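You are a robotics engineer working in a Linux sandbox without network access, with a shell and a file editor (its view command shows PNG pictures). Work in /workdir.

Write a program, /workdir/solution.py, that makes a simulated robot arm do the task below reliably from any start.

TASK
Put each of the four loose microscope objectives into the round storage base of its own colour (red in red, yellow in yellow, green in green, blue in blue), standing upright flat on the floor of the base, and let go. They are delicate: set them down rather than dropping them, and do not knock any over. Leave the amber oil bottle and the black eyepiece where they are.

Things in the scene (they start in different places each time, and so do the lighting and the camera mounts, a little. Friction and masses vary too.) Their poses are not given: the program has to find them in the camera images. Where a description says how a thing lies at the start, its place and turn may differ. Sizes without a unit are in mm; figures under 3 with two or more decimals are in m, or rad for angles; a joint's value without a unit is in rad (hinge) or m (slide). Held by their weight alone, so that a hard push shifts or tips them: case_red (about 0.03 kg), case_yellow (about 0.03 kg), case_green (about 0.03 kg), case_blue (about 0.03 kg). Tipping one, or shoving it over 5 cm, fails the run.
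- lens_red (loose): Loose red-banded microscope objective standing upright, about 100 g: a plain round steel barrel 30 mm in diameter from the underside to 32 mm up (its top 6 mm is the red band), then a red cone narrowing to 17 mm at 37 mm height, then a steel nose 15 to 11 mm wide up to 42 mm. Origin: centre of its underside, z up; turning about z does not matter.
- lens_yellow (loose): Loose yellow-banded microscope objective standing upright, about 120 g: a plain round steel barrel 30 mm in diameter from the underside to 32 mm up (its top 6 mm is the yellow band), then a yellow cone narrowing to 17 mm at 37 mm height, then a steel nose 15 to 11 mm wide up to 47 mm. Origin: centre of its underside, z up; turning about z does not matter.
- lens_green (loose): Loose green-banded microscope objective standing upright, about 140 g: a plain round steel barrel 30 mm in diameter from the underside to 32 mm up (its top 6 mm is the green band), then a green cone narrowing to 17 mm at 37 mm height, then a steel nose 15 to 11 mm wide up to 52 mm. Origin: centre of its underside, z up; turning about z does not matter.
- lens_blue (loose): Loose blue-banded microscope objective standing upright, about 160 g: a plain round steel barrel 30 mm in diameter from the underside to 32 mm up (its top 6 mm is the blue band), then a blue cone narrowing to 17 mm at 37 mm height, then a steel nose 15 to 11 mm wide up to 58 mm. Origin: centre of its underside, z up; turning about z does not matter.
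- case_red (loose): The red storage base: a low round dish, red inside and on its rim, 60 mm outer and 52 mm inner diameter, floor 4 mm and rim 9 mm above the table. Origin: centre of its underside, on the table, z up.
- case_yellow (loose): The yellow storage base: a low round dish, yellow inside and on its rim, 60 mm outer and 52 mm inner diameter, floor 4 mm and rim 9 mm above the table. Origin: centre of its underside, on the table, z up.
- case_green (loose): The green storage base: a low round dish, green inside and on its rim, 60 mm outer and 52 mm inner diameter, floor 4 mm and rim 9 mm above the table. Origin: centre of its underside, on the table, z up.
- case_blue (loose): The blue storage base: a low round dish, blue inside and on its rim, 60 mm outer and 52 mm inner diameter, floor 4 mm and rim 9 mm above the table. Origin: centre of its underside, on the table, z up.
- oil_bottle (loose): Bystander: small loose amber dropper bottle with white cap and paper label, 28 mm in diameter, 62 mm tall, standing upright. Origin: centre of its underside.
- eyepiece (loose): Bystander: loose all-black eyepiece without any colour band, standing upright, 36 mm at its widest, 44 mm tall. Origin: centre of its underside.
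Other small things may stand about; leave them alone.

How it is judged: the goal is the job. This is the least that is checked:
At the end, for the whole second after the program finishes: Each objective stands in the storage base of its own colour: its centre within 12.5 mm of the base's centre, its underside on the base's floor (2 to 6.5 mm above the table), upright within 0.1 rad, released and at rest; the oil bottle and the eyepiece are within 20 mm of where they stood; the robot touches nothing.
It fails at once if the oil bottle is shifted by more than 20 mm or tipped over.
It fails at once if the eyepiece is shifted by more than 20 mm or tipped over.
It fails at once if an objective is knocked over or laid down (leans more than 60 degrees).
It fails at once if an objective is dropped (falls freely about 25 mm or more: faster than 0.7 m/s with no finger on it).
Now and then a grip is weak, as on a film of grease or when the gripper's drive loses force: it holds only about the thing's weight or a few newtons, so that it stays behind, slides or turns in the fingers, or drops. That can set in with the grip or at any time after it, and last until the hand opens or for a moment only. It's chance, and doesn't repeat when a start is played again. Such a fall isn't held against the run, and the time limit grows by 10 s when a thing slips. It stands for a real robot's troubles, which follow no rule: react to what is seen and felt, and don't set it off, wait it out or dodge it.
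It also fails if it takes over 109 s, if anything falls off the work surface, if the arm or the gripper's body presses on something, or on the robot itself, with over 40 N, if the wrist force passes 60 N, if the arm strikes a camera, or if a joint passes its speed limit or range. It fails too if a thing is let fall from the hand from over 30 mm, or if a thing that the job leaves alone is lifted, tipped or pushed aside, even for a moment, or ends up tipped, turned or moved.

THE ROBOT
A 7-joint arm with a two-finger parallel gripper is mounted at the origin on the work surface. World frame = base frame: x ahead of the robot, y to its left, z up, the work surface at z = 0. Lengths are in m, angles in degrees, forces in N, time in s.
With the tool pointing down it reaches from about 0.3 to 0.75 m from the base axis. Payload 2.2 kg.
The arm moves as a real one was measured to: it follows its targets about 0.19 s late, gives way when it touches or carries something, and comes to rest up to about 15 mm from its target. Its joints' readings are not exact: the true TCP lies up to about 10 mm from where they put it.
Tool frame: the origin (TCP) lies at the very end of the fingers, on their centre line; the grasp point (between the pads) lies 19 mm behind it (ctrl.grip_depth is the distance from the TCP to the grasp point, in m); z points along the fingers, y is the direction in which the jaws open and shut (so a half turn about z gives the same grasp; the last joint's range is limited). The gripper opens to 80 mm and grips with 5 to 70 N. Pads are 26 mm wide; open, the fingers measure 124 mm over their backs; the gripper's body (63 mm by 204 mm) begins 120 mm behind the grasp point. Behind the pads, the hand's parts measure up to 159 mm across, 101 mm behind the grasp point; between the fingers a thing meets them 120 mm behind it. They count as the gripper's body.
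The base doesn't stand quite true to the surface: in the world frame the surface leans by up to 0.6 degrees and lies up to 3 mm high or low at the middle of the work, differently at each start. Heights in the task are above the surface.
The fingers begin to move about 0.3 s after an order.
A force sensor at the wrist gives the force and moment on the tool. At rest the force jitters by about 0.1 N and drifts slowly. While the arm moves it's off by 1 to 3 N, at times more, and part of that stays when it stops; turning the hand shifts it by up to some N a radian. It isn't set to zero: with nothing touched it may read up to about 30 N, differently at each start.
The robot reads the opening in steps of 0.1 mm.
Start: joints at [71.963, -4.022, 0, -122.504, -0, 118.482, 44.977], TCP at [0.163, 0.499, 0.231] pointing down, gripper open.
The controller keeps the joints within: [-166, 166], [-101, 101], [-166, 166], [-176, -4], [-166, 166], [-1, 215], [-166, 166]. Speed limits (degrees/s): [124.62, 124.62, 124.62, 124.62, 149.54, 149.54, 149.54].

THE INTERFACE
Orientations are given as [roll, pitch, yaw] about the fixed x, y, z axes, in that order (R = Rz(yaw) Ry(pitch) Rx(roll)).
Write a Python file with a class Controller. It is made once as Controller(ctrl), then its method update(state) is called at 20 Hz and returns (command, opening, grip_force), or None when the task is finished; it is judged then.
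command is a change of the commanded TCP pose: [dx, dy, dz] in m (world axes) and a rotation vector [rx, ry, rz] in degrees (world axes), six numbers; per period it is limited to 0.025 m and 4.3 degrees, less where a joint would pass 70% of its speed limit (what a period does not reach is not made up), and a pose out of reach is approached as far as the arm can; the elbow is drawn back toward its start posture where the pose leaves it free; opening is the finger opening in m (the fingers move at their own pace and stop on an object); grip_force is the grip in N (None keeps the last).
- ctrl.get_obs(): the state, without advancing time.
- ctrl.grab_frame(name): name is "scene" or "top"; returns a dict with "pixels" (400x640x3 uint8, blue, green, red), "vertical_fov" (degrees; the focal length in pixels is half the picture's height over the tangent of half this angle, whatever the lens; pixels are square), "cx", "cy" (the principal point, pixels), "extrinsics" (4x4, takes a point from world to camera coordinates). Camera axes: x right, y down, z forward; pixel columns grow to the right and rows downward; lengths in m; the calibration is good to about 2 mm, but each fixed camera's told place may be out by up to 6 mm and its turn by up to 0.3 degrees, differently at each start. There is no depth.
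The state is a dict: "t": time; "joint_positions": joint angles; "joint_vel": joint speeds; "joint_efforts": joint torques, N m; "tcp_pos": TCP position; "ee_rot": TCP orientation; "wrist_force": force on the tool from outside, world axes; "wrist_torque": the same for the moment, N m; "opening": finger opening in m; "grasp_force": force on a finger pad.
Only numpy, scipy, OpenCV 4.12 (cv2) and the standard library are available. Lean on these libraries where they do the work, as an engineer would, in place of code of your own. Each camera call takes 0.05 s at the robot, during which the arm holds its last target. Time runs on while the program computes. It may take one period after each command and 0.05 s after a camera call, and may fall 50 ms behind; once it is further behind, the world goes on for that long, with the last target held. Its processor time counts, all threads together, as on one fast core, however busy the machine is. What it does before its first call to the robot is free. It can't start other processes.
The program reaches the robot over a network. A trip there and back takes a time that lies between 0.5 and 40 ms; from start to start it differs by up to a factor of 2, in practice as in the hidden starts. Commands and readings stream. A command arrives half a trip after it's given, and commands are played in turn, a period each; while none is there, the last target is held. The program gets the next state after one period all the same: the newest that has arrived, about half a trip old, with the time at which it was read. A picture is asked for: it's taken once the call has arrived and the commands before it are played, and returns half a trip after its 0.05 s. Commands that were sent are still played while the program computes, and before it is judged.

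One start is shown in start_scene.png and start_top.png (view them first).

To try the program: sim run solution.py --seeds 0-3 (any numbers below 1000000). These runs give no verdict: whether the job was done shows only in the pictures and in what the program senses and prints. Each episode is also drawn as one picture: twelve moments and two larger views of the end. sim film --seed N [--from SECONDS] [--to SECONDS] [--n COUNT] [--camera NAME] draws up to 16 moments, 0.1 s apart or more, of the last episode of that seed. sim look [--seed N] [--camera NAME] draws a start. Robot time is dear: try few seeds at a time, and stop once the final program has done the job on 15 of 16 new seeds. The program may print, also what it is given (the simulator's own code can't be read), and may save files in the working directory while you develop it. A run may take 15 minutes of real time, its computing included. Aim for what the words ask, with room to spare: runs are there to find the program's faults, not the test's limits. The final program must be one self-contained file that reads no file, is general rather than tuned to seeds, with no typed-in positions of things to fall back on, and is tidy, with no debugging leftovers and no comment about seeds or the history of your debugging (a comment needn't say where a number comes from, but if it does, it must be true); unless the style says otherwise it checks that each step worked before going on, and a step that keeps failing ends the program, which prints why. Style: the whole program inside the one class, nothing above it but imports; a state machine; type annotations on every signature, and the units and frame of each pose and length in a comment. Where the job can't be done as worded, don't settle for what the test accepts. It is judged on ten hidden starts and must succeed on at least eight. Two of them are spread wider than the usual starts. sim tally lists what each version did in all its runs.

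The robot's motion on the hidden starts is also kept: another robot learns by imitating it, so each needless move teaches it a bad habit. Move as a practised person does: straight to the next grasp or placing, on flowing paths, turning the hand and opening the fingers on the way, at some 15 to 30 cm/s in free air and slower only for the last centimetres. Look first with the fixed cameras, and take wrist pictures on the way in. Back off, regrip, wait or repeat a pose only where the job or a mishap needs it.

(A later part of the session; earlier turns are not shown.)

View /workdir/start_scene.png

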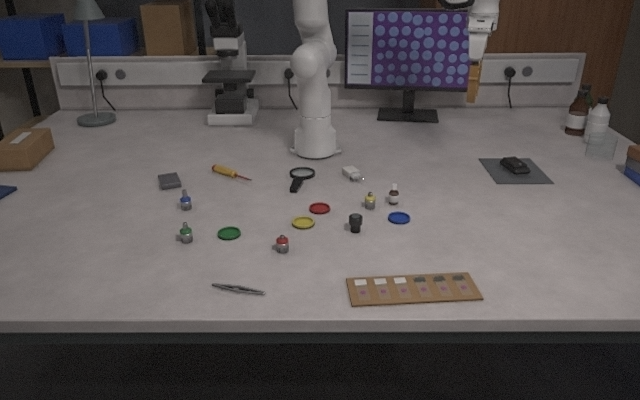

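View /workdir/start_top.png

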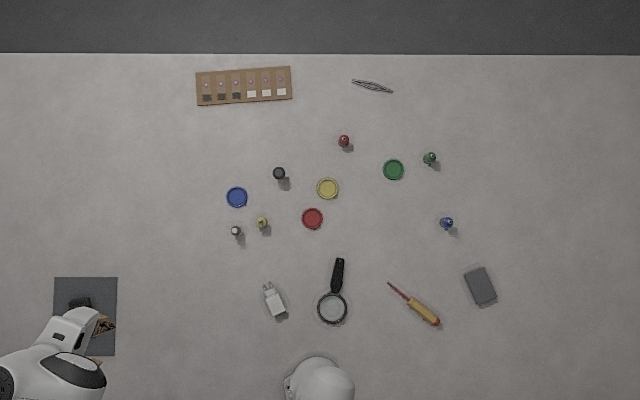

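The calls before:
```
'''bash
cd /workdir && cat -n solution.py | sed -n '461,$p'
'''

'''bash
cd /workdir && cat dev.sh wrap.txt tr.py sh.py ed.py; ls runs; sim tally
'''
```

```text
   461	        duration, ramp = self.timing(change, pace, bow)
   462	        self.moves.append({"change": change, "bow": np.array([*bow, 0, 0, 0]), "time": -delay, "done": 0.0,
   463	                           "duration": duration, "ramp": ramp})
   464	
   465	    def travel(self, goal: np.ndarray, yaw: float, height: float, bow: Any = (0, 0), tilt: float = 0.0) -> None:
   466	        """Starts an arc to the goal (x, y, z) that crosses at this height and is vertical at both ends."""
   467	        level = max(self.on_table(goal[:2], height, self.x)[2], min(goal[2], self.pose[2]))
   468	        up = np.array([0, 0, max(level - self.pose[2], 0), 0, 0])
   469	        down = np.array([0, 0, min(goal[2] - level, 0), 0, 0])
   470	        across = np.array([*goal, yaw, tilt]) - self.pose - up - down
   471	        pace = self.BRISK if self.opening > 0 else self.CARRY
   472	        start = 0.55 * self.timing(up, pace)[0] if up[2] > 0.005 else 0.0
   473	        overlap = 0.0 if self.needs_look() else min(0.3, -6 * down[2])
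   474	        self.add_move(up, 0.0, pace)
   475	        self.add_move(across, start, pace, bow)
   476	        self.add_move(down, start + self.timing(across, pace, bow)[0] - overlap, self.DESCENT)
   477	        self.forces = []
   478	
   479	    def aim(self, goal: np.ndarray) -> None:
   480	        """Bends the moves under way so that they end at the goal (x, y, z)."""
   481	        end = self.pose + sum(move["change"] * (1 - move["done"]) for move in self.moves)
   482	        self.add_move([*(goal - end[:3]), 0, 0])
   483	
   484	    def halt(self) -> None:
   485	        """Ends all moves and takes back the part of a descent that the arm has not made yet."""
   486	        self.moves = []
   487	        self.pose[2] = max(self.pose[2], self.obs["tcp_pos"][2])
   488	        self.history = []
   489	
   490	    def skew(self, obs: dict) -> np.ndarray:
   491	        """The rotation vector (world axes) from the tool's orientation as read to the true one."""
   492	        return self.x[self.JOINTS] @ self.joint_axes(obs["joint_positions"])[1]
   493	
   494	    @staticmethod
   495	    def read_hand(obs: dict) -> Rotation:
   496	        """The tool's orientation in the world frame, as the joints read it."""
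   497	        return Rotation.from_euler("xyz", obs["ee_rot"], degrees=True)
   498	
   499	    def hand(self, obs: dict) -> Rotation:
   500	        """The tool's true orientation in the world frame."""
   501	        return Rotation.from_rotvec(self.skew(obs)) * self.read_hand(obs)
   502	
   503	    @staticmethod
   504	    def attitude(pose: np.ndarray) -> Rotation:
   505	        """A pose's orientation in the world frame."""
   506	        return Rotation.from_euler("xyz", [np.pi, pose[4], pose[3]])
   507	
   508	    def update_trim(self) -> None:
   509	        """Integrates how far the arm is from the pose of a lag ago, chiefly while it moves slowly."""
   510	        self.history = self.history[-10:] + [(self.obs["t"], self.pose.copy())]
   511	        times, poses = zip(*self.history)
   512	        if self.state == self.state_release or times[0] > self.obs["t"] - self.LAG:
   513	            return
   514	        ideal = np.array([np.interp(self.obs["t"] - self.LAG + self.PERIOD / 2, times, part) for part in zip(*poses)])
   515	        miss = np.r_[ideal[:3] - self.obs["tcp_pos"], (self.attitude(ideal) * self.hand(self.obs).inv()).as_rotvec()]
   516	        behind = self.pose - ideal
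   517	        sideways = np.linalg.norm(behind[:2]) + 0.2 * np.linalg.norm(behind[3:])
   518	        pace = np.array([sideways, sideways, abs(behind[2]) + sideways, sideways, sideways, sideways])
   519	        self.trim += 1.3 / (1 + (pace / 0.02) ** 2) * miss * self.PERIOD
   520	        self.trim = np.clip(self.trim, -self.TRIM_LIMIT, self.TRIM_LIMIT)
   521	
   522	    def friction_lead(self, twist: np.ndarray) -> np.ndarray:
   523	        """What to add to the command for the joints to keep up with a twist (m/s and rad/s, world axes)."""
   524	        joints = self.obs["joint_positions"]
   525	        jacobian = np.vstack([self.lever(joints, self.obs["tcp_pos"]), self.joint_axes(joints)[1].T])
   526	        measured = np.radians(self.obs["joint_vel"])  # tells how the elbow is drifting
   527	        rates = measured + np.linalg.pinv(jacobian) @ (twist - jacobian @ measured)
   528	        self.sense += (np.sign(rates) - self.sense) * np.minimum(np.abs(rates) * self.PERIOD / 0.002, 0.5)
   529	        spring = self.JOINT_SPRING + jacobian.T @ self.TCP_SPRING @ jacobian
   530	        damper = self.JOINT_DAMPER + jacobian.T @ self.TCP_DAMPER @ jacobian
   531	        torque = self.FRICTION * self.sense + damper @ rates - self.BIAS
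   532	        return jacobian @ (np.linalg.solve(spring, torque) - self.SERVO_LAG * rates)
   533	
   534	    def steer(self) -> np.ndarray:
   535	        """Advances the moves by a period; returns the command (m and degrees, world axes)."""
   536	        self.update_trim()
   537	        before = self.pose.copy()
   538	        for move in self.moves:
   539	            move["time"] += self.PERIOD
   540	            steady = move["duration"] - move["ramp"]
   541	            times = np.clip(move["time"], 0, move["duration"]) - np.array([0, move["ramp"], steady])
   542	            done = np.maximum(times, 0) ** 2 @ [1, -1, -1] / (2 * move["ramp"] * steady)
   543	            self.pose += (move["change"] + 4 * move["bow"] * (1 - done - move["done"])) * (done - move["done"])
   544	            move["done"] = done
   545	        self.moves = [move for move in self.moves if move["time"] < move["duration"]]
   546	
   547	        spin = (self.attitude(self.pose) * self.attitude(before).inv()).as_rotvec()
   548	        lead = self.trim + self.friction_lead(np.r_[self.pose[:3] - before[:3], spin] / self.PERIOD)
   549	        lead[3:] -= self.skew(self.obs)
   550	        position, attitude = self.sent
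   551	        shift = self.pose[:3] + lead[:3] - position
   552	        turn = (Rotation.from_rotvec(lead[3:]) * self.attitude(self.pose) * attitude.inv()).as_rotvec(degrees=True)
   553	        shift /= max(1.0, np.linalg.norm(shift) / 0.02)
   554	        turn /= max(1.0, np.linalg.norm(turn) / 4.0)
   555	        self.sent = (position + shift, Rotation.from_rotvec(turn, degrees=True) * attitude)
   556	        return np.r_[shift, turn]
   557	
   558	    # ------------------------------------------------- geometry and calibration
   559	
   560	    def slot(self, kind: str, colour: str) -> slice:
   561	        """Where a thing's x, y lie in the filter's vector."""
   562	        first = self.TABLE.stop + 2 * self.things.index((kind, colour))
   563	        return slice(first, first + 2)
   564	
   565	    def spot(self, kind: str, colour: str) -> np.ndarray:
   566	        """A thing's x, y in m."""
   567	        return self.x[self.slot(kind, colour)].copy()
   568	
   569	    def relocate(self, kind: str, colour: str, xy: np.ndarray, doubt: float) -> None:
   570	        """Forgets where a thing was and puts it at xy, give or take the doubt (m)."""
   571	        slot = self.slot(kind, colour)
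   572	        self.x[slot], self.cov[slot, :], self.cov[:, slot] = xy, 0, 0
   573	        self.cov[slot, slot] = doubt ** 2 * np.eye(2)
   574	
   575	    def on_table(self, xy: np.ndarray, height: float, x: np.ndarray) -> np.ndarray:
   576	        """The points at this height over xy, given the filter's vector x."""
   577	        level, *slope = x[self.TABLE]
   578	        return np.concatenate([xy, (height + level + (xy - [0.5, 0.0]) @ slope)[..., None]], axis=-1)
   579	
   580	    def project(self, camera: str, points: np.ndarray, x: np.ndarray) -> np.ndarray:
   581	        """The pixels (column, row) of points, given the filter's vector x."""
   582	        frame, error = self.frames[camera], x[self.CAMERA[camera]]
   583	        told = frame["extrinsics"]
   584	        seen = (points @ told[:3, :3].T + told[:3, 3] + error[:3]) @ cv2.Rodrigues(error[3:6])[0].T
   585	        ray = seen[..., :2] / seen[..., 2:]
   586	        focal = frame["pixels"].shape[0] / 2 / np.tan(np.radians(frame["vertical_fov"]) / 2)
   587	        zoom = 1 + error[6] + error[7] * (ray ** 2).sum(axis=-1, keepdims=True)
   588	        return ray * focal * zoom + [frame["cx"], frame["cy"]]
   589	
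   590	    def back_project(self, pixel: np.ndarray, height: float) -> np.ndarray:
   591	        """The x, y at which the top camera sees this pixel (column, row) at this height."""
   592	        corners = np.array([[0.3, -0.3], [0.3, 0.3], [0.8, 0.3], [0.8, -0.3]])
   593	        seen = self.project("top", self.on_table(corners, height, self.x), self.x)
   594	        warp = cv2.getPerspectiveTransform(np.float32(seen), np.float32(corners))
   595	        return cv2.perspectiveTransform(np.array([[pixel]], float), warp)[0, 0]
   596	
   597	    def joint_axes(self, joints: np.ndarray) -> tuple:
   598	        """A point on each joint's axis, and its direction, for joint angles in degrees."""
   599	        frame, frames = np.eye(4), []
   600	        for (a, d, twist), angle in zip(self.LINKS, np.radians(joints)):
   601	            ct, st, c, s = np.cos(np.radians(twist)), np.sin(np.radians(twist)), np.cos(angle), np.sin(angle)
   602	            frame = frame @ [[c, -s, 0, a], [s * ct, c * ct, -st, -st * d], [s * st, c * st, ct, ct * d], [0, 0, 0, 1]]
   603	            frames.append(frame)
   604	        return np.array(frames)[:, :3, 3], np.array(frames)[:, :3, 2]
   605	
   606	    def lever(self, joints: np.ndarray, point: np.ndarray) -> np.ndarray:
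   607	        """How a point of the hand moves with each joint (m/rad), for joint angles in degrees."""
   608	        origins, axes = self.joint_axes(joints)
   609	        return np.cross(axes, point - origins).T
   610	
   611	    def sensitivity(self, model: Callable) -> np.ndarray:
   612	        """The derivative of a function of the filter's vector."""
   613	        return np.array([model(self.x + step) - model(self.x) for step in 1e-5 * np.eye(len(self.x))]).T / 1e-5
   614	
   615	    def fuse(self, model: Callable, miss: np.ndarray, noise: np.ndarray) -> bool:
   616	        """Takes in a sighting that misses the model's value by this much; a surprising one counts for less."""
   617	        slope = self.sensitivity(model)
   618	        spread = slope @ self.cov @ slope.T
   619	        surprise = miss @ np.linalg.solve(spread + noise, miss)
   620	        if surprise > 40:
   621	            return False
   622	        gain = self.cov @ slope.T @ np.linalg.inv(spread + noise * max(1.0, surprise / 3) ** 2)
   623	        self.x = self.x + gain @ miss
   624	        self.cov = self.cov - gain @ slope @ self.cov
   625	        self.cov = (self.cov + self.cov.T) / 2
   626	        return True
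   627	
   628	    # --------------------------------------------------------- seeing the things
   629	
   630	    @staticmethod
   631	    def flatten(pixels: np.ndarray) -> np.ndarray:
   632	        """A picture's hue (degrees), chroma and brightness, with the bare table made white in any light."""
   633	        small = cv2.medianBlur(cv2.resize(pixels, None, fx=0.25, fy=0.25, interpolation=cv2.INTER_AREA), 15)
   634	        table = cv2.resize(cv2.GaussianBlur(np.float32(small), (0, 0), 1), pixels.shape[1::-1])
   635	        flat = cv2.GaussianBlur(np.float32(pixels) / np.maximum(table, 20), (0, 0), 0.7)
   636	        hue, saturation, value = cv2.split(cv2.cvtColor(flat, cv2.COLOR_BGR2HSV))
   637	        return cv2.merge([hue, saturation * value, cv2.cvtColor(flat, cv2.COLOR_BGR2GRAY)])
   638	
   639	    def photograph(self) -> dict:
   640	        """Takes the pictures with the arm out of the way; returns them flattened."""
   641	        self.frames = {camera: self.ctrl.grab_frame(camera) for camera in self.CAMERA}
   642	        views = {camera: self.flatten(frame["pixels"]) for camera, frame in self.frames.items()}
   643	        self.backdrop = cv2.erode(np.uint8((views["scene"][..., 2] > 0.7) & (views["scene"][..., 1] < 0.15)), None)
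   644	        return views
   645	
   646	    def hue_match(self, view: np.ndarray, colour: str) -> tuple:
   647	        """Each pixel's chroma if it has this colour (else 0), and how far off its hue is in degrees."""
   648	        off = np.abs((view[..., 0] - self.HUES[colour] + 180) % 360 - 180)
   649	        return view[..., 1] * (off < (22 if colour in ("red", "yellow") else 45)), off
   650	
   651	    @staticmethod
   652	    def edges(view: np.ndarray) -> np.ndarray:
   653	        """The local contrast of a flattened picture."""
   654	        return cv2.morphologyEx(view[..., 2], cv2.MORPH_GRADIENT, cv2.getStructuringElement(cv2.MORPH_CROSS, (3, 3)))
   655	
   656	    @staticmethod
   657	    def ring_points(rings: tuple) -> np.ndarray:
   658	        """Points (m) on rings, in the frame of the upright thing they belong to."""
   659	        angles = np.linspace(0, 2 * np.pi, 24, endpoint=False)
   660	        return np.vstack([np.c_[r * np.cos(angles), r * np.sin(angles), np.full(24, h)] for r, h in rings])
   661	
   662	    def blobs(self, view: np.ndarray, colour: str) -> list:
   663	        """Small patches of a colour: their points (column, row), and how ill they match the colour."""
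   664	        strength, off = self.hue_match(view, colour)
   665	        _, labels, stats, _ = cv2.connectedComponentsWithStats(np.uint8(strength > 0.05))
   666	        found = []
   667	        for label, (left, top, width, height, area) in enumerate(stats):
   668	            if area < 15 or max(width, height) > 45 or min(left, top) < 3:
   669	                continue
   670	            box = np.s_[top - 3:top + height + 3, left - 3:left + width + 3]
   671	            own = labels[box] == label
   672	            near = cv2.dilate(np.uint8(own), None, iterations=2) > 0
   673	            patch = cv2.resize(strength[box] * near, None, fx=4, fy=4)
   674	            rows, columns = np.nonzero(patch > 0.5 * np.percentile(strength[box][own], 80))
   675	            doubt = np.median(off[box][own]) / 8 + 10 * view[box][near & ~own, 1].max(initial=0)
   676	            found.append(((np.c_[columns, rows] + 0.5) / 4 - 0.5 + [left - 3, top - 3], doubt))
   677	        return found
   678	
   679	    @staticmethod
   680	    def in_reach(xy: np.ndarray) -> bool:
   681	        return xy[0] > 0.1 and 0.25 < np.hypot(*xy) < 0.82
   682	
   683	    def misfit(self, camera: str, kind: str, blob: np.ndarray, xy: np.ndarray) -> tuple:
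   684	        """How far a blob's centre and size (pixels) are from those of a thing standing at xy."""
   685	        model = self.project(camera, self.on_table(xy, 0.0, self.x) + self.ring_points(self.COLOURED_RINGS[kind]), self.x)
   686	        seen, due = (cv2.moments(cv2.convexHull(np.float32(points))) for points in (blob, model))
   687	        shift = np.array([seen[m] / max(seen["m00"], 1e-6) - due[m] / due["m00"] for m in ("m10", "m01")])
< truncated lines 228-249 >
... options:
   710	                missing.append((kind, colour))
   711	                continue
   712	            _, xy, shift = min(options, key=lambda option: option[0])
   713	            self.relocate(kind, colour, xy, 0.05)
   714	            self.sight("top", kind, colour, shift)
   715	            for blob, _ in blobs["scene", colour]:
   716	                shift, size = self.misfit("scene", kind, blob, self.spot(kind, colour))
   717	                if size < 1.5 and np.abs(shift).max() < 10:
   718	                    self.sight("scene", kind, colour, shift)
   719	        return missing
   720	
   721	    def find_bystanders(self, view: np.ndarray) -> np.ndarray:
   722	        """The x, y (m) of spots rich in edges from above that are neither lenses nor dishes."""
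   723	        grid = np.stack(np.meshgrid(np.arange(0.15, 0.85, 0.003), np.arange(-0.55, 0.55, 0.003)), axis=-1)
   724	        pixels = self.project("top", self.on_table(grid, 0.04, self.x), self.x)
   725	        disc = cv2.getStructuringElement(cv2.MORPH_ELLIPSE, (13, 13))
   726	        score = cv2.filter2D(cv2.remap(self.edges(view), np.float32(pixels), None, cv2.INTER_LINEAR), -1, disc / disc.sum())
   727	        peaks = grid[(score > 0.11) & (score == cv2.dilate(score, disc))]
   728	        return peaks[cdist(peaks, [self.spot(*thing) for thing in self.things]).min(axis=1) > 0.042]
   729	
   730	    def is_hidden(self, colour: str) -> bool:
   731	        """Whether the hand or something tall may stand between the scene camera and a dish."""
   732	        xy = self.spot("dish", colour)
   733	        towards = np.linalg.inv(self.frames["scene"]["extrinsics"])[:3, 3] - self.on_table(xy, 0.02, self.x)
   734	        line = self.on_table(xy, 0.02, self.x) + np.outer(np.arange(0, 0.6, 0.005), towards / np.linalg.norm(towards))
   735	        by_post = cdist(line[line[:, 2] < 0.075, :2], self.tall_things(colour, self.placed)).min() < 0.03
   736	        by_hand = cdist(line[line[:, 2] > self.pose[2] - 0.015, :2], [self.pose[:2]]).min() < 0.11
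   737	        return by_post or (by_hand and colour != self.colour)
   738	
   739	    def confirm(self, pixels: np.ndarray) -> None:
   740	        """Ticks off the lenses let go that a scene picture shows standing where they were left."""
   741	        views = {"scene": self.flatten(pixels)} if self.unseen else {}
   742	        for colour, (site, felt_right) in list(self.unseen.items()):
   743	            xy = self.spot(site, colour)
   744	            fit, seen, heading = self.fit_lens(colour, views, xy, 0.012)
   745	            if fit > 0.3 and heading is None and (felt_right or np.linalg.norm(seen - xy) < 0.01):
   746	                del self.unseen[colour]
   747	                if site == "lens":  # from the front, x is seen less well than y
   748	                    self.x[self.slot(site, colour)] += (seen - xy) * [0.5, 0.9]
   749	
   750	    def draw(self, camera: str, parts: list, corner: np.ndarray, size: int) -> np.ndarray:
   751	        """Paints convex parts (points, paint) far to near on a square of pixels, one channel for each paint."""
   752	        eye = np.linalg.inv(self.frames[camera]["extrinsics"])[:3, 3]
   753	        canvas = np.zeros((4 * size, 4 * size, 2), np.float32)
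   754	        for points, paint in sorted(parts, key=lambda part: -np.linalg.norm(part[0].mean(axis=0) - eye)):
   755	            pixels = (self.project(camera, points, self.x) - corner + 0.5) * 4 - 0.5
   756	            cv2.fillConvexPoly(canvas, cv2.convexHull(np.int32(pixels.round())), paint)
   757	        return cv2.resize(canvas, (size, size), interpolation=cv2.INTER_AREA)
   758	
   759	    def evidence(self, camera: str, view: np.ndarray, colour: str, corner: np.ndarray, size: int) -> np.ndarray:
   760	        """How much each pixel of a square speaks for a lens's coloured part, and for its steel."""
   761	        patch = cv2.warpAffine(view, np.float32(np.c_[np.eye(2), -corner]), (size, size), flags=cv2.INTER_NEAREST)
   762	        rim = self.ring_points(self.COLOURED_RINGS["dish"])
   763	        dishes = [(self.on_table(self.spot("dish", c), 0.0, self.x) + rim, (1.0, float(c == colour))) for c in self.HUES]
   764	        any_dish, own_dish = cv2.split(self.draw(camera, dishes, corner, size))
   765	        own = np.clip(self.hue_match(patch, colour)[0] / self.CHROMAS[colour] * 4 - 0.7, 0, 1)
   766	        tinted = np.clip(patch[..., 1] / np.maximum(0.06, 0.42 * any_dish * cv2.dilate(patch[..., 1], np.ones((11, 11)))) - 0.7, 0, 1)
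   767	        texture = np.clip(self.edges(patch) / 0.15, 0, 1) - 0.4
   768	        steel = (1 - tinted) * np.maximum(any_dish, texture) - 0.5 * tinted
   769	        post = self.ring_points(((0.017, 0.0), (0.017, 0.04), (0.008, 0.06)))
   770	        posts = [(self.on_table(xy, 0.0, self.x) + post, (1, 0)) for xy in self.tall_things(colour, self.placed)]
   771	        taken = self.draw(camera, posts, corner, size)[..., 0]
   772	        return cv2.merge([own * (1 - 0.6 * cv2.dilate(own_dish, None)) - (1 - own), steel * (1 - taken)])
   773	
   774	    def lens_parts(self, colour: str, middle: np.ndarray, heading: Optional[float]) -> list:
   775	        """A lens's parts (points, paint) about its barrel's middle; a paint weighs (colour, steel)."""
   776	        foot, barrel = ((0.015, 0.0), (0.015, 0.012)), ((0.015, 0.012), (0.015, 0.026))
   777	        nose = ((0.0075, 0.037), (0.0055, self.LENS_HEIGHTS[colour]))
   778	        if heading is None:
   779	            turn, foot_weight = Rotation.identity(), 0.2  # the foot mirrors a dish that it stands in
   780	        else:
   781	            turn, foot_weight = Rotation.from_euler("yz", [np.pi / 2, heading]), 1.0
   782	        parts = ((foot, (0, foot_weight)), (barrel, (0, 1)), (self.COLOURED_RINGS["lens"], (1, 0)), (nose, (0, 1.5)))
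   783	        return [(middle + turn.apply(self.ring_points(rings) - [0, 0, self.LENS_RADIUS]), paint) for rings, paint in parts]
   784	
   785	    def fit_lens(self, colour: str, views: dict, near: np.ndarray, reach: float) -> tuple:
   786	        """Matches the lens, standing or lying, to the views within a reach (m) of near (x, y).
   787	
   788	        Returns the quality of the best fit (up to 1), the x, y of the barrel's middle, and the
   789	        heading of the nose or None if the lens stands.
   790	        """
   791	        steps = np.arange(-reach, reach, 0.001)
   792	        grid = near + np.stack(np.meshgrid(steps, steps), axis=-1)
   793	        height = self.support(near) + self.LENS_RADIUS
   794	        middle = self.on_table(near, height, self.x)
   795	        headings = [None, *np.radians(np.arange(-180, 180, 10 if len(views) > 1 else 30))]
   796	        scores, areas = np.zeros((len(headings), *grid.shape[:2])), np.zeros(len(headings))
   797	        for camera, view in views.items():
   798	            centre = self.project(camera, middle, self.x)
   799	            half = 22 + int(reach / 0.002)
   800	            corner = centre.round() - half
   801	            evidence = cv2.split(self.evidence(camera, view, colour, corner, 2 * half + 1))
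   802	            pixels = np.float32(self.project(camera, self.on_table(grid, height, self.x), self.x) - corner)
   803	            for index, heading in enumerate(headings):
   804	                stencil = self.draw(camera, self.lens_parts(colour, middle, heading), centre - 20, 41)
   805	                match = sum(cv2.filter2D(plane, -1, mask) for plane, mask in zip(evidence, cv2.split(stencil)))
   806	                scores[index] += cv2.remap(match, pixels, None, cv2.INTER_CUBIC)
   807	                areas[index] += stencil.sum()
   808	        scores /= areas[:, None, None]
   809	        index, row, column = np.unravel_index(scores.argmax(), scores.shape)
   810	        return scores.max(), grid[row, column], headings[index]
   811	
   812	    def coloured_spots(self, view: np.ndarray, colour: str) -> list:
   813	        """The x, y (m) of the small patches of a colour in a top view."""
   814	        return [self.back_project(blob.mean(axis=0), 0.02) for blob, _ in self.blobs(view, colour)]
   815	
   816	    def find_stray(self, views: dict) -> bool:
   817	        """Finds the lens in work wherever it has come to rest."""
   818	        dish = self.spot("dish", self.colour)
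   819	        spots = [dish] + [xy for xy in self.coloured_spots(views["top"], self.colour)
   820	                          if self.in_reach(xy) and np.linalg.norm(xy - self.home[:2]) > 0.15
   821	                          and cdist([xy], [dish, *self.decoys]).min() > 0.012]
   822	        fit, xy, heading = max((self.fit_lens(self.colour, views, xy, 0.04) for xy in spots), key=lambda fit: fit[0])
   823	        if fit < 0.18:
   824	            return False
   825	        self.heading = heading
   826	        self.relocate("lens", self.colour, xy, 0.002)
   827	        return True
   828	
   829	    # ----------------------------------------------------------- seeing the hand
   830	
   831	    def needs_look(self) -> bool:
   832	        """Whether the hand has not yet been seen anywhere near the present site."""
   833	        site = self.spot(self.site, self.colour)
   834	        return all(np.linalg.norm(site - xy) > 0.2 for xy in self.seen_at)
   835	
   836	    def look(self) -> np.ndarray:
   837	        """Calibrates on the wrist's cap and on the fingers; returns the scene picture."""
   838	        shots = []
   839	        for camera in self.CAMERA:
   840	            before = self.ctrl.get_obs()
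   841	            pixels = self.ctrl.grab_frame(camera)["pixels"]
   842	            self.obs = self.ctrl.get_obs()
   843	            late = np.clip(1 - self.PERIOD / max(self.obs["t"] - before["t"], 1e-3), 0, 1)
   844	            then = {key: (1 - late) * before[key] + late * self.obs[key] for key in ("joint_positions", "tcp_pos", "opening")}
   845	            shots.append((pixels, {**before, **then}))
   846	        if all([self.see_cap(*shots[0]), self.see_fingers(*shots[1])]):
   847	            self.seen_at.append(self.obs["tcp_pos"][:2])
   848	        return shots[1][0]
   849	
   850	    @staticmethod
   851	    def outline(corners: np.ndarray) -> np.ndarray:
   852	        """Points a pixel apart round the corners' hull: rows of column, row and outward normal."""
   853	        hull = cv2.convexHull(np.float32(corners))[:, 0]
   854	        sides = np.roll(hull, -1, axis=0) - hull
   855	        lengths = np.linalg.norm(sides, axis=1)
   856	        starts = np.cumsum(lengths) - lengths
   857	        along = np.arange(0, lengths.sum())
   858	        side = np.searchsorted(starts, along, side="right") - 1
   859	        direction = sides[side] / lengths[side, None]
   860	        return np.c_[hull[side] + direction * (along - starts[side])[:, None], direction[:, 1], -direction[:, 0]]
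   861	
   862	    def fit_outline(self, image: np.ndarray, usable: Any, edge: np.ndarray, model: Callable, blur: tuple) -> bool:
   863	        """Slides an outline onto a dark shape in the image, and takes in the shift as the model's miss.
   864	
   865	        blur is how far (pixels, across and down) even a good fit may be out.
   866	        """
   867	        smooth = cv2.GaussianBlur(image, (0, 0), 0.7)
   868	        slope = cv2.merge([usable * cv2.Sobel(smooth, cv2.CV_32F, dx, 1 - dx, scale=1 / 8) for dx in (1, 0)])
   869	        shift = np.zeros(2)
   870	        for span, step in ((10.0, 1.0), (1.0, 0.125)):
   871	            steps = np.arange(-span, span + step / 2, step)
   872	            shifts = shift + np.stack(np.meshgrid(steps, steps), axis=-1).reshape(-1, 2)
   873	            sampled = cv2.remap(slope, np.float32(shifts[:, None] + edge[:, :2]), None, cv2.INTER_CUBIC)
   874	            scores = np.tanh((sampled * edge[:, 2:]).sum(axis=-1) / 0.25)
   875	            best = scores.sum(axis=1).argmax()
   876	            shift, normals = shifts[best], edge[scores[best] > 0.25, 2:]
   877	        noise = np.diag(np.square(blur)) + np.linalg.inv(normals.T @ normals + 0.01 * np.eye(2))
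   878	        return len(normals) > 0.3 * len(edge) and self.fuse(model, shift, noise)
   879	
   880	    def see_cap(self, pixels: np.ndarray, obs: dict) -> bool:
   881	        """Fits the dark cap's rim in a top picture, leaving out the far side, which has a dark skirt."""
   882	        centre = obs["tcp_pos"] + self.read_hand(obs).apply([0, 0, -self.CAP_BEHIND])
   883	        lever = self.lever(obs["joint_positions"], centre)
   884	        origins, _ = self.joint_axes(obs["joint_positions"])
   885	        angles = np.linspace(0, 2 * np.pi, 36, endpoint=False)
   886	        rim = self.hand(obs).apply(self.CAP_RADIUS * np.c_[np.cos(angles), np.sin(angles), 0 * angles])
   887	        edge = self.outline(self.project("top", centre + lever @ self.x[self.JOINTS] + rim, self.x))
   888	        far = np.diff(self.project("top", origins[5:], self.x), axis=0)[0]
   889	        edge = edge[edge[:, 2:] @ far < 0.5 * np.linalg.norm(far)]
   890	        grey = np.float32(cv2.cvtColor(pixels, cv2.COLOR_BGR2GRAY))
   891	        return self.fit_outline(grey / grey.mean(), 1.0, edge,
   892	                                lambda x: self.project("top", centre + lever @ x[self.JOINTS], x), (0.3, 0.3))
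   893	
   894	    def see_fingers(self, pixels: np.ndarray, obs: dict) -> bool:
   895	        """Fits the orange fingers in a scene picture, where they take the blue out of the bare table."""
   896	        hand = self.hand(obs)
   897	        middle = obs["tcp_pos"] + self.read_hand(obs).apply([0, 0, -0.04])
   898	        lever = self.lever(obs["joint_positions"], middle)
   899	        tips = middle + lever @ self.x[self.JOINTS] + hand.apply([0, 0, 0.04])
   900	        wedge = np.array([[face * self.PAD_WIDTH / 2, obs["opening"] / 2 + back * thickness, -depth]
   901	                          for depth, thickness in self.FINGER for back in (0, 1) for face in (-1, 1)])
   902	        fingers = [self.outline(self.project("scene", tips + hand.apply(wedge * [1, side, 1]), self.x)) for side in (-1, 1)]
   903	        edge = np.array([point for finger, other in (fingers, fingers[::-1]) for point in finger if point[3] > -0.5
   904	                         and cv2.pointPolygonTest(np.float32(other[:, :2]), tuple(point[:2] + point[2:]), False) < 0])
   905	        ratio = np.float32(pixels) / np.maximum(self.frames["scene"]["pixels"], 20)
   906	        blue = ratio[..., 0] - 0.5 * ratio[..., 2]  # less red, so that shadows count for less
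   907	        blur = (0.3, 0.3 if tips[2] > 0.03 else 1.0)  # near the table the tips run into their shadow
   908	        return self.fit_outline(blue, self.backdrop, edge,
   909	                                lambda x: self.project("scene", middle + lever @ x[self.JOINTS], x), blur)
```

```text
(cat solution.py wrap.txt; echo "PARK=${2:-1}; DROP=${3:-0}") > dev.py; sim run dev.py --seeds $1

import pickle, time
Base = Controller
class Tap:
    def __init__(s, c): s.c = c; s.pics = []; s.grip_depth=c.grip_depth
    def get_obs(s): return s.c.get_obs()
    def grab_frame(s, n):
        a = s.c.get_obs(); f = s.c.grab_frame(n); s.pics.append((n, f, a, s.c.get_obs())); return f
class Controller(Base):
    def __init__(s, ctrl):
        super().__init__(Tap(ctrl)); s.log = []; s.fl = []; s.over = False; s.hs=[]; s.notes=[]; s.dropped=0; s.cnt=0
    def see_cap(s, p, o):
        s.hs.append(('top', p, o, s.x.copy(), s.cov.copy())); r = super().see_cap(p, o); return r
    def see_fingers(s, p, o):
        s.hs.append(('scene', p, o, s.x.copy(), s.cov.copy())); r = super().see_fingers(p, o); return r
    def fuse(s, m, miss, noise):
        ok = super().fuse(m, miss, noise); s.fl.append((s.obs['t'], ok, miss)); return ok
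    def fit_lens(s, c, v, near, reach):
        r = super().fit_lens(c, v, near, reach)
        if not s.over: s.notes.append(f"fit {c[0]}{len(v)} {r[0]:.2f} {((r[1]-near)*1000).round()}{'' if r[2] is None else round(np.degrees(r[2]))}")
        return r
    def let_go(s, felt_right):
        e = s.obs['tcp_pos'] - s.seat(0.); s.notes.append(f"\n {s.obs['t']:.1f} put {s.colour[0]} {(e*1000).round(1)} hold {(s.hold*1000).round(1)} {felt_right}")
        return super().let_go(felt_right)
    def update(s, st):
        if not s.over:
            name = s.state.__name__
            out = super().update(st)
            s.log.append((st, name, s.pose.copy(), s.trim.copy(), s.opening, s.colour, s.x.copy()))
            if DROP and name == 'state_carry' and s.dropped < DROP and len(s.placed) == 2 * s.dropped and s.heading is None and s.site == 'dish' and s.elapsed() > .6:
                s.dropped += 1; s.cnt = 5
            if s.cnt and out is not None:
                s.cnt -= 1; out = (out[0], .045, out[2])
            if out is not None: return out
            s.over = True; s.tend = st['t']
            if PARK: s.travel(np.r_[.3,.42,.2], s.pose[3]*0+.6, .12)
        s.obs = st
        if PARK and s.moves: return s.steer(), s.opening, 20
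        offs = {}
        if PARK:
            v = s.photograph(); old = {c: s.spot('dish', c) for c in s.HUES}; s.find_things(v, s.things[:4], .04)
            for c in s.HUES:
                d = s.spot('dish', c); f, xy, h = s.fit_lens(c, v, d, .03)
                offs[c[0]] = f"{f:.2f} {((xy-d)*1000).round()} {h or ''} dish {np.linalg.norm(d-old[c])*1000:.0f}"
        print(' '.join(s.notes))
        print('end', round(s.tend, 1), 'tries', list(s.tries.values()), 'rejected', sum(not f[1] for f in s.fl), offs)
        name = f"/workdir/runs/{int(time.time())%100000}_{int(abs(s.frames['top']['extrinsics'][0,3])*1e6)}.pkl"; print(name)
        pickle.dump(dict(log=s.log, fl=s.fl, pics=s.ctrl.pics, hs=s.hs, x=s.x, frames=s.frames), open(name, 'wb'))
import pickle,sys,numpy as np
np.set_printoptions(linewidth=220,suppress=True,precision=1)
for p in sys.argv[1:]:
    log=pickle.load(open(p,'rb'))['log'];t=np.array([l[0]['t'] for l in log]);P=np.array([l[2][:3] for l in log]);M=np.array([l[0]['tcp_pos'] for l in log]);tc=np.r_[t[1:]-.05,t[-1]]
    print(p,end=' ')
    for lag in(.2,.24,.28):
        e=M-np.stack([np.interp(t-lag,tc,P[:,k]) for k in range(3)],1);print(lag,e.std(0)*1000,end=' ')
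        if lag==.24:E=e
    print('zmin',E[:,2].min()*1000//1)
    o=[]
    for i in range(1,len(t)):
        if log[i][1] in('state_grip','state_release') and log[i-1][1]!=log[i][1]:
            j=i
            while M[j,2]<M[i,2]+(.035 if log[i][1]=='state_grip' else .008) and j>0:j-=1
            o.append(f"{log[i][1][6]}{np.linalg.norm(M[j:i+1,:2]-P[i,:2],axis=1).max()*1000:.0f}/{np.linalg.norm(M[i,:2]-P[i,:2])*1000:.0f}"+(f"z{(M[i:i+12,2]-P[i,2]).min()*1000:.0f}"))
    print('   ',' '.join(o))
import pickle,sys,numpy as np
np.set_printoptions(linewidth=220,suppress=True,precision=1)
d=pickle.load(open(sys.argv[1],'rb'));a,b=map(float,sys.argv[2:4]);k=int(sys.argv[4]) if sys.argv[4:] else 1
f0=d['log'][0][0]['wrist_force']
for s,n,p,tr,op,c,x in d['log'][::k]:
    if a<=s['t']<=b:print(f"{s['t']:.2f} {c[:1]} {n[6:]:9}",p[:3]*1000,round(np.degrees(p[3])),(s['tcp_pos']-p[:3])*1000,'tr',tr[:3]*1000,'F',s['wrist_force']-f0,f"{s['opening']*1000:.1f} {op*1000:.0f} g{s['grasp_force']:.1f}")
print([(round(t,1),ok,m.round(1).tolist()) for t,ok,m in d['fl'] if t>.1 and a<=t<=b])
s=open('solution.py').read()
def rep(a,b):
    global s
    assert s.count(a)==1,(s.count(a),a)
    s=s.replace(a,b)
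def cut(a,b,new):
    global s
    i=s.index(a);j=s.index(b,i);s=s[:i]+new+s[j:]
def save(): open('solution.py','w').write(s)
27625_19922.pkl
27628_10802.pkl
27630_2109.pkl
27633_18793.pkl
27661_1313.pkl
27668_27180.pkl
version 1, cap.py: 8 runs, on seeds 0-7; peak wrist force 0 N, highest fall 0 mm, largest shift of a thing to be left alone 0 mm
version 2, ex.py: 1 runs, on seeds 0; peak wrist force 3 N, highest fall 0 mm, largest shift of a thing to be left alone 0 mm
version 3, cap.py: 12 runs, on seeds 12-13,15,18,21,24,26,29,35,39,41,43; peak wrist force 0 N, highest fall 0 mm, largest shift of a thing to be left alone 0 mm
version 4, dev.py: 2 runs, on seeds 0,7; peak wrist force 7 N, highest fall 61 mm, largest shift of a thing to be left alone 0 mm
version 5, dev.py: 2 runs, on seeds 0,12; peak wrist force 9 N, highest fall 0 mm, largest shift of a thing to be left alone 0 mm
version 6, dev.py: 4 runs, on seeds 15,18,26,35; peak wrist force 8 N, highest fall 0 mm, largest shift of a thing to be left alone 0 mm
version 7, dev.py: 2 runs, on seeds 1,3; peak wrist force 10 N, highest fall 20 mm, largest shift of a thing to be left alone 17 mm
version 8, dev.py: 6 runs, on seeds 100-105; peak wrist force 6 N, highest fall 0 mm, largest shift of a thing to be left alone 0 mm
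The program as it stands hasn't run.
```

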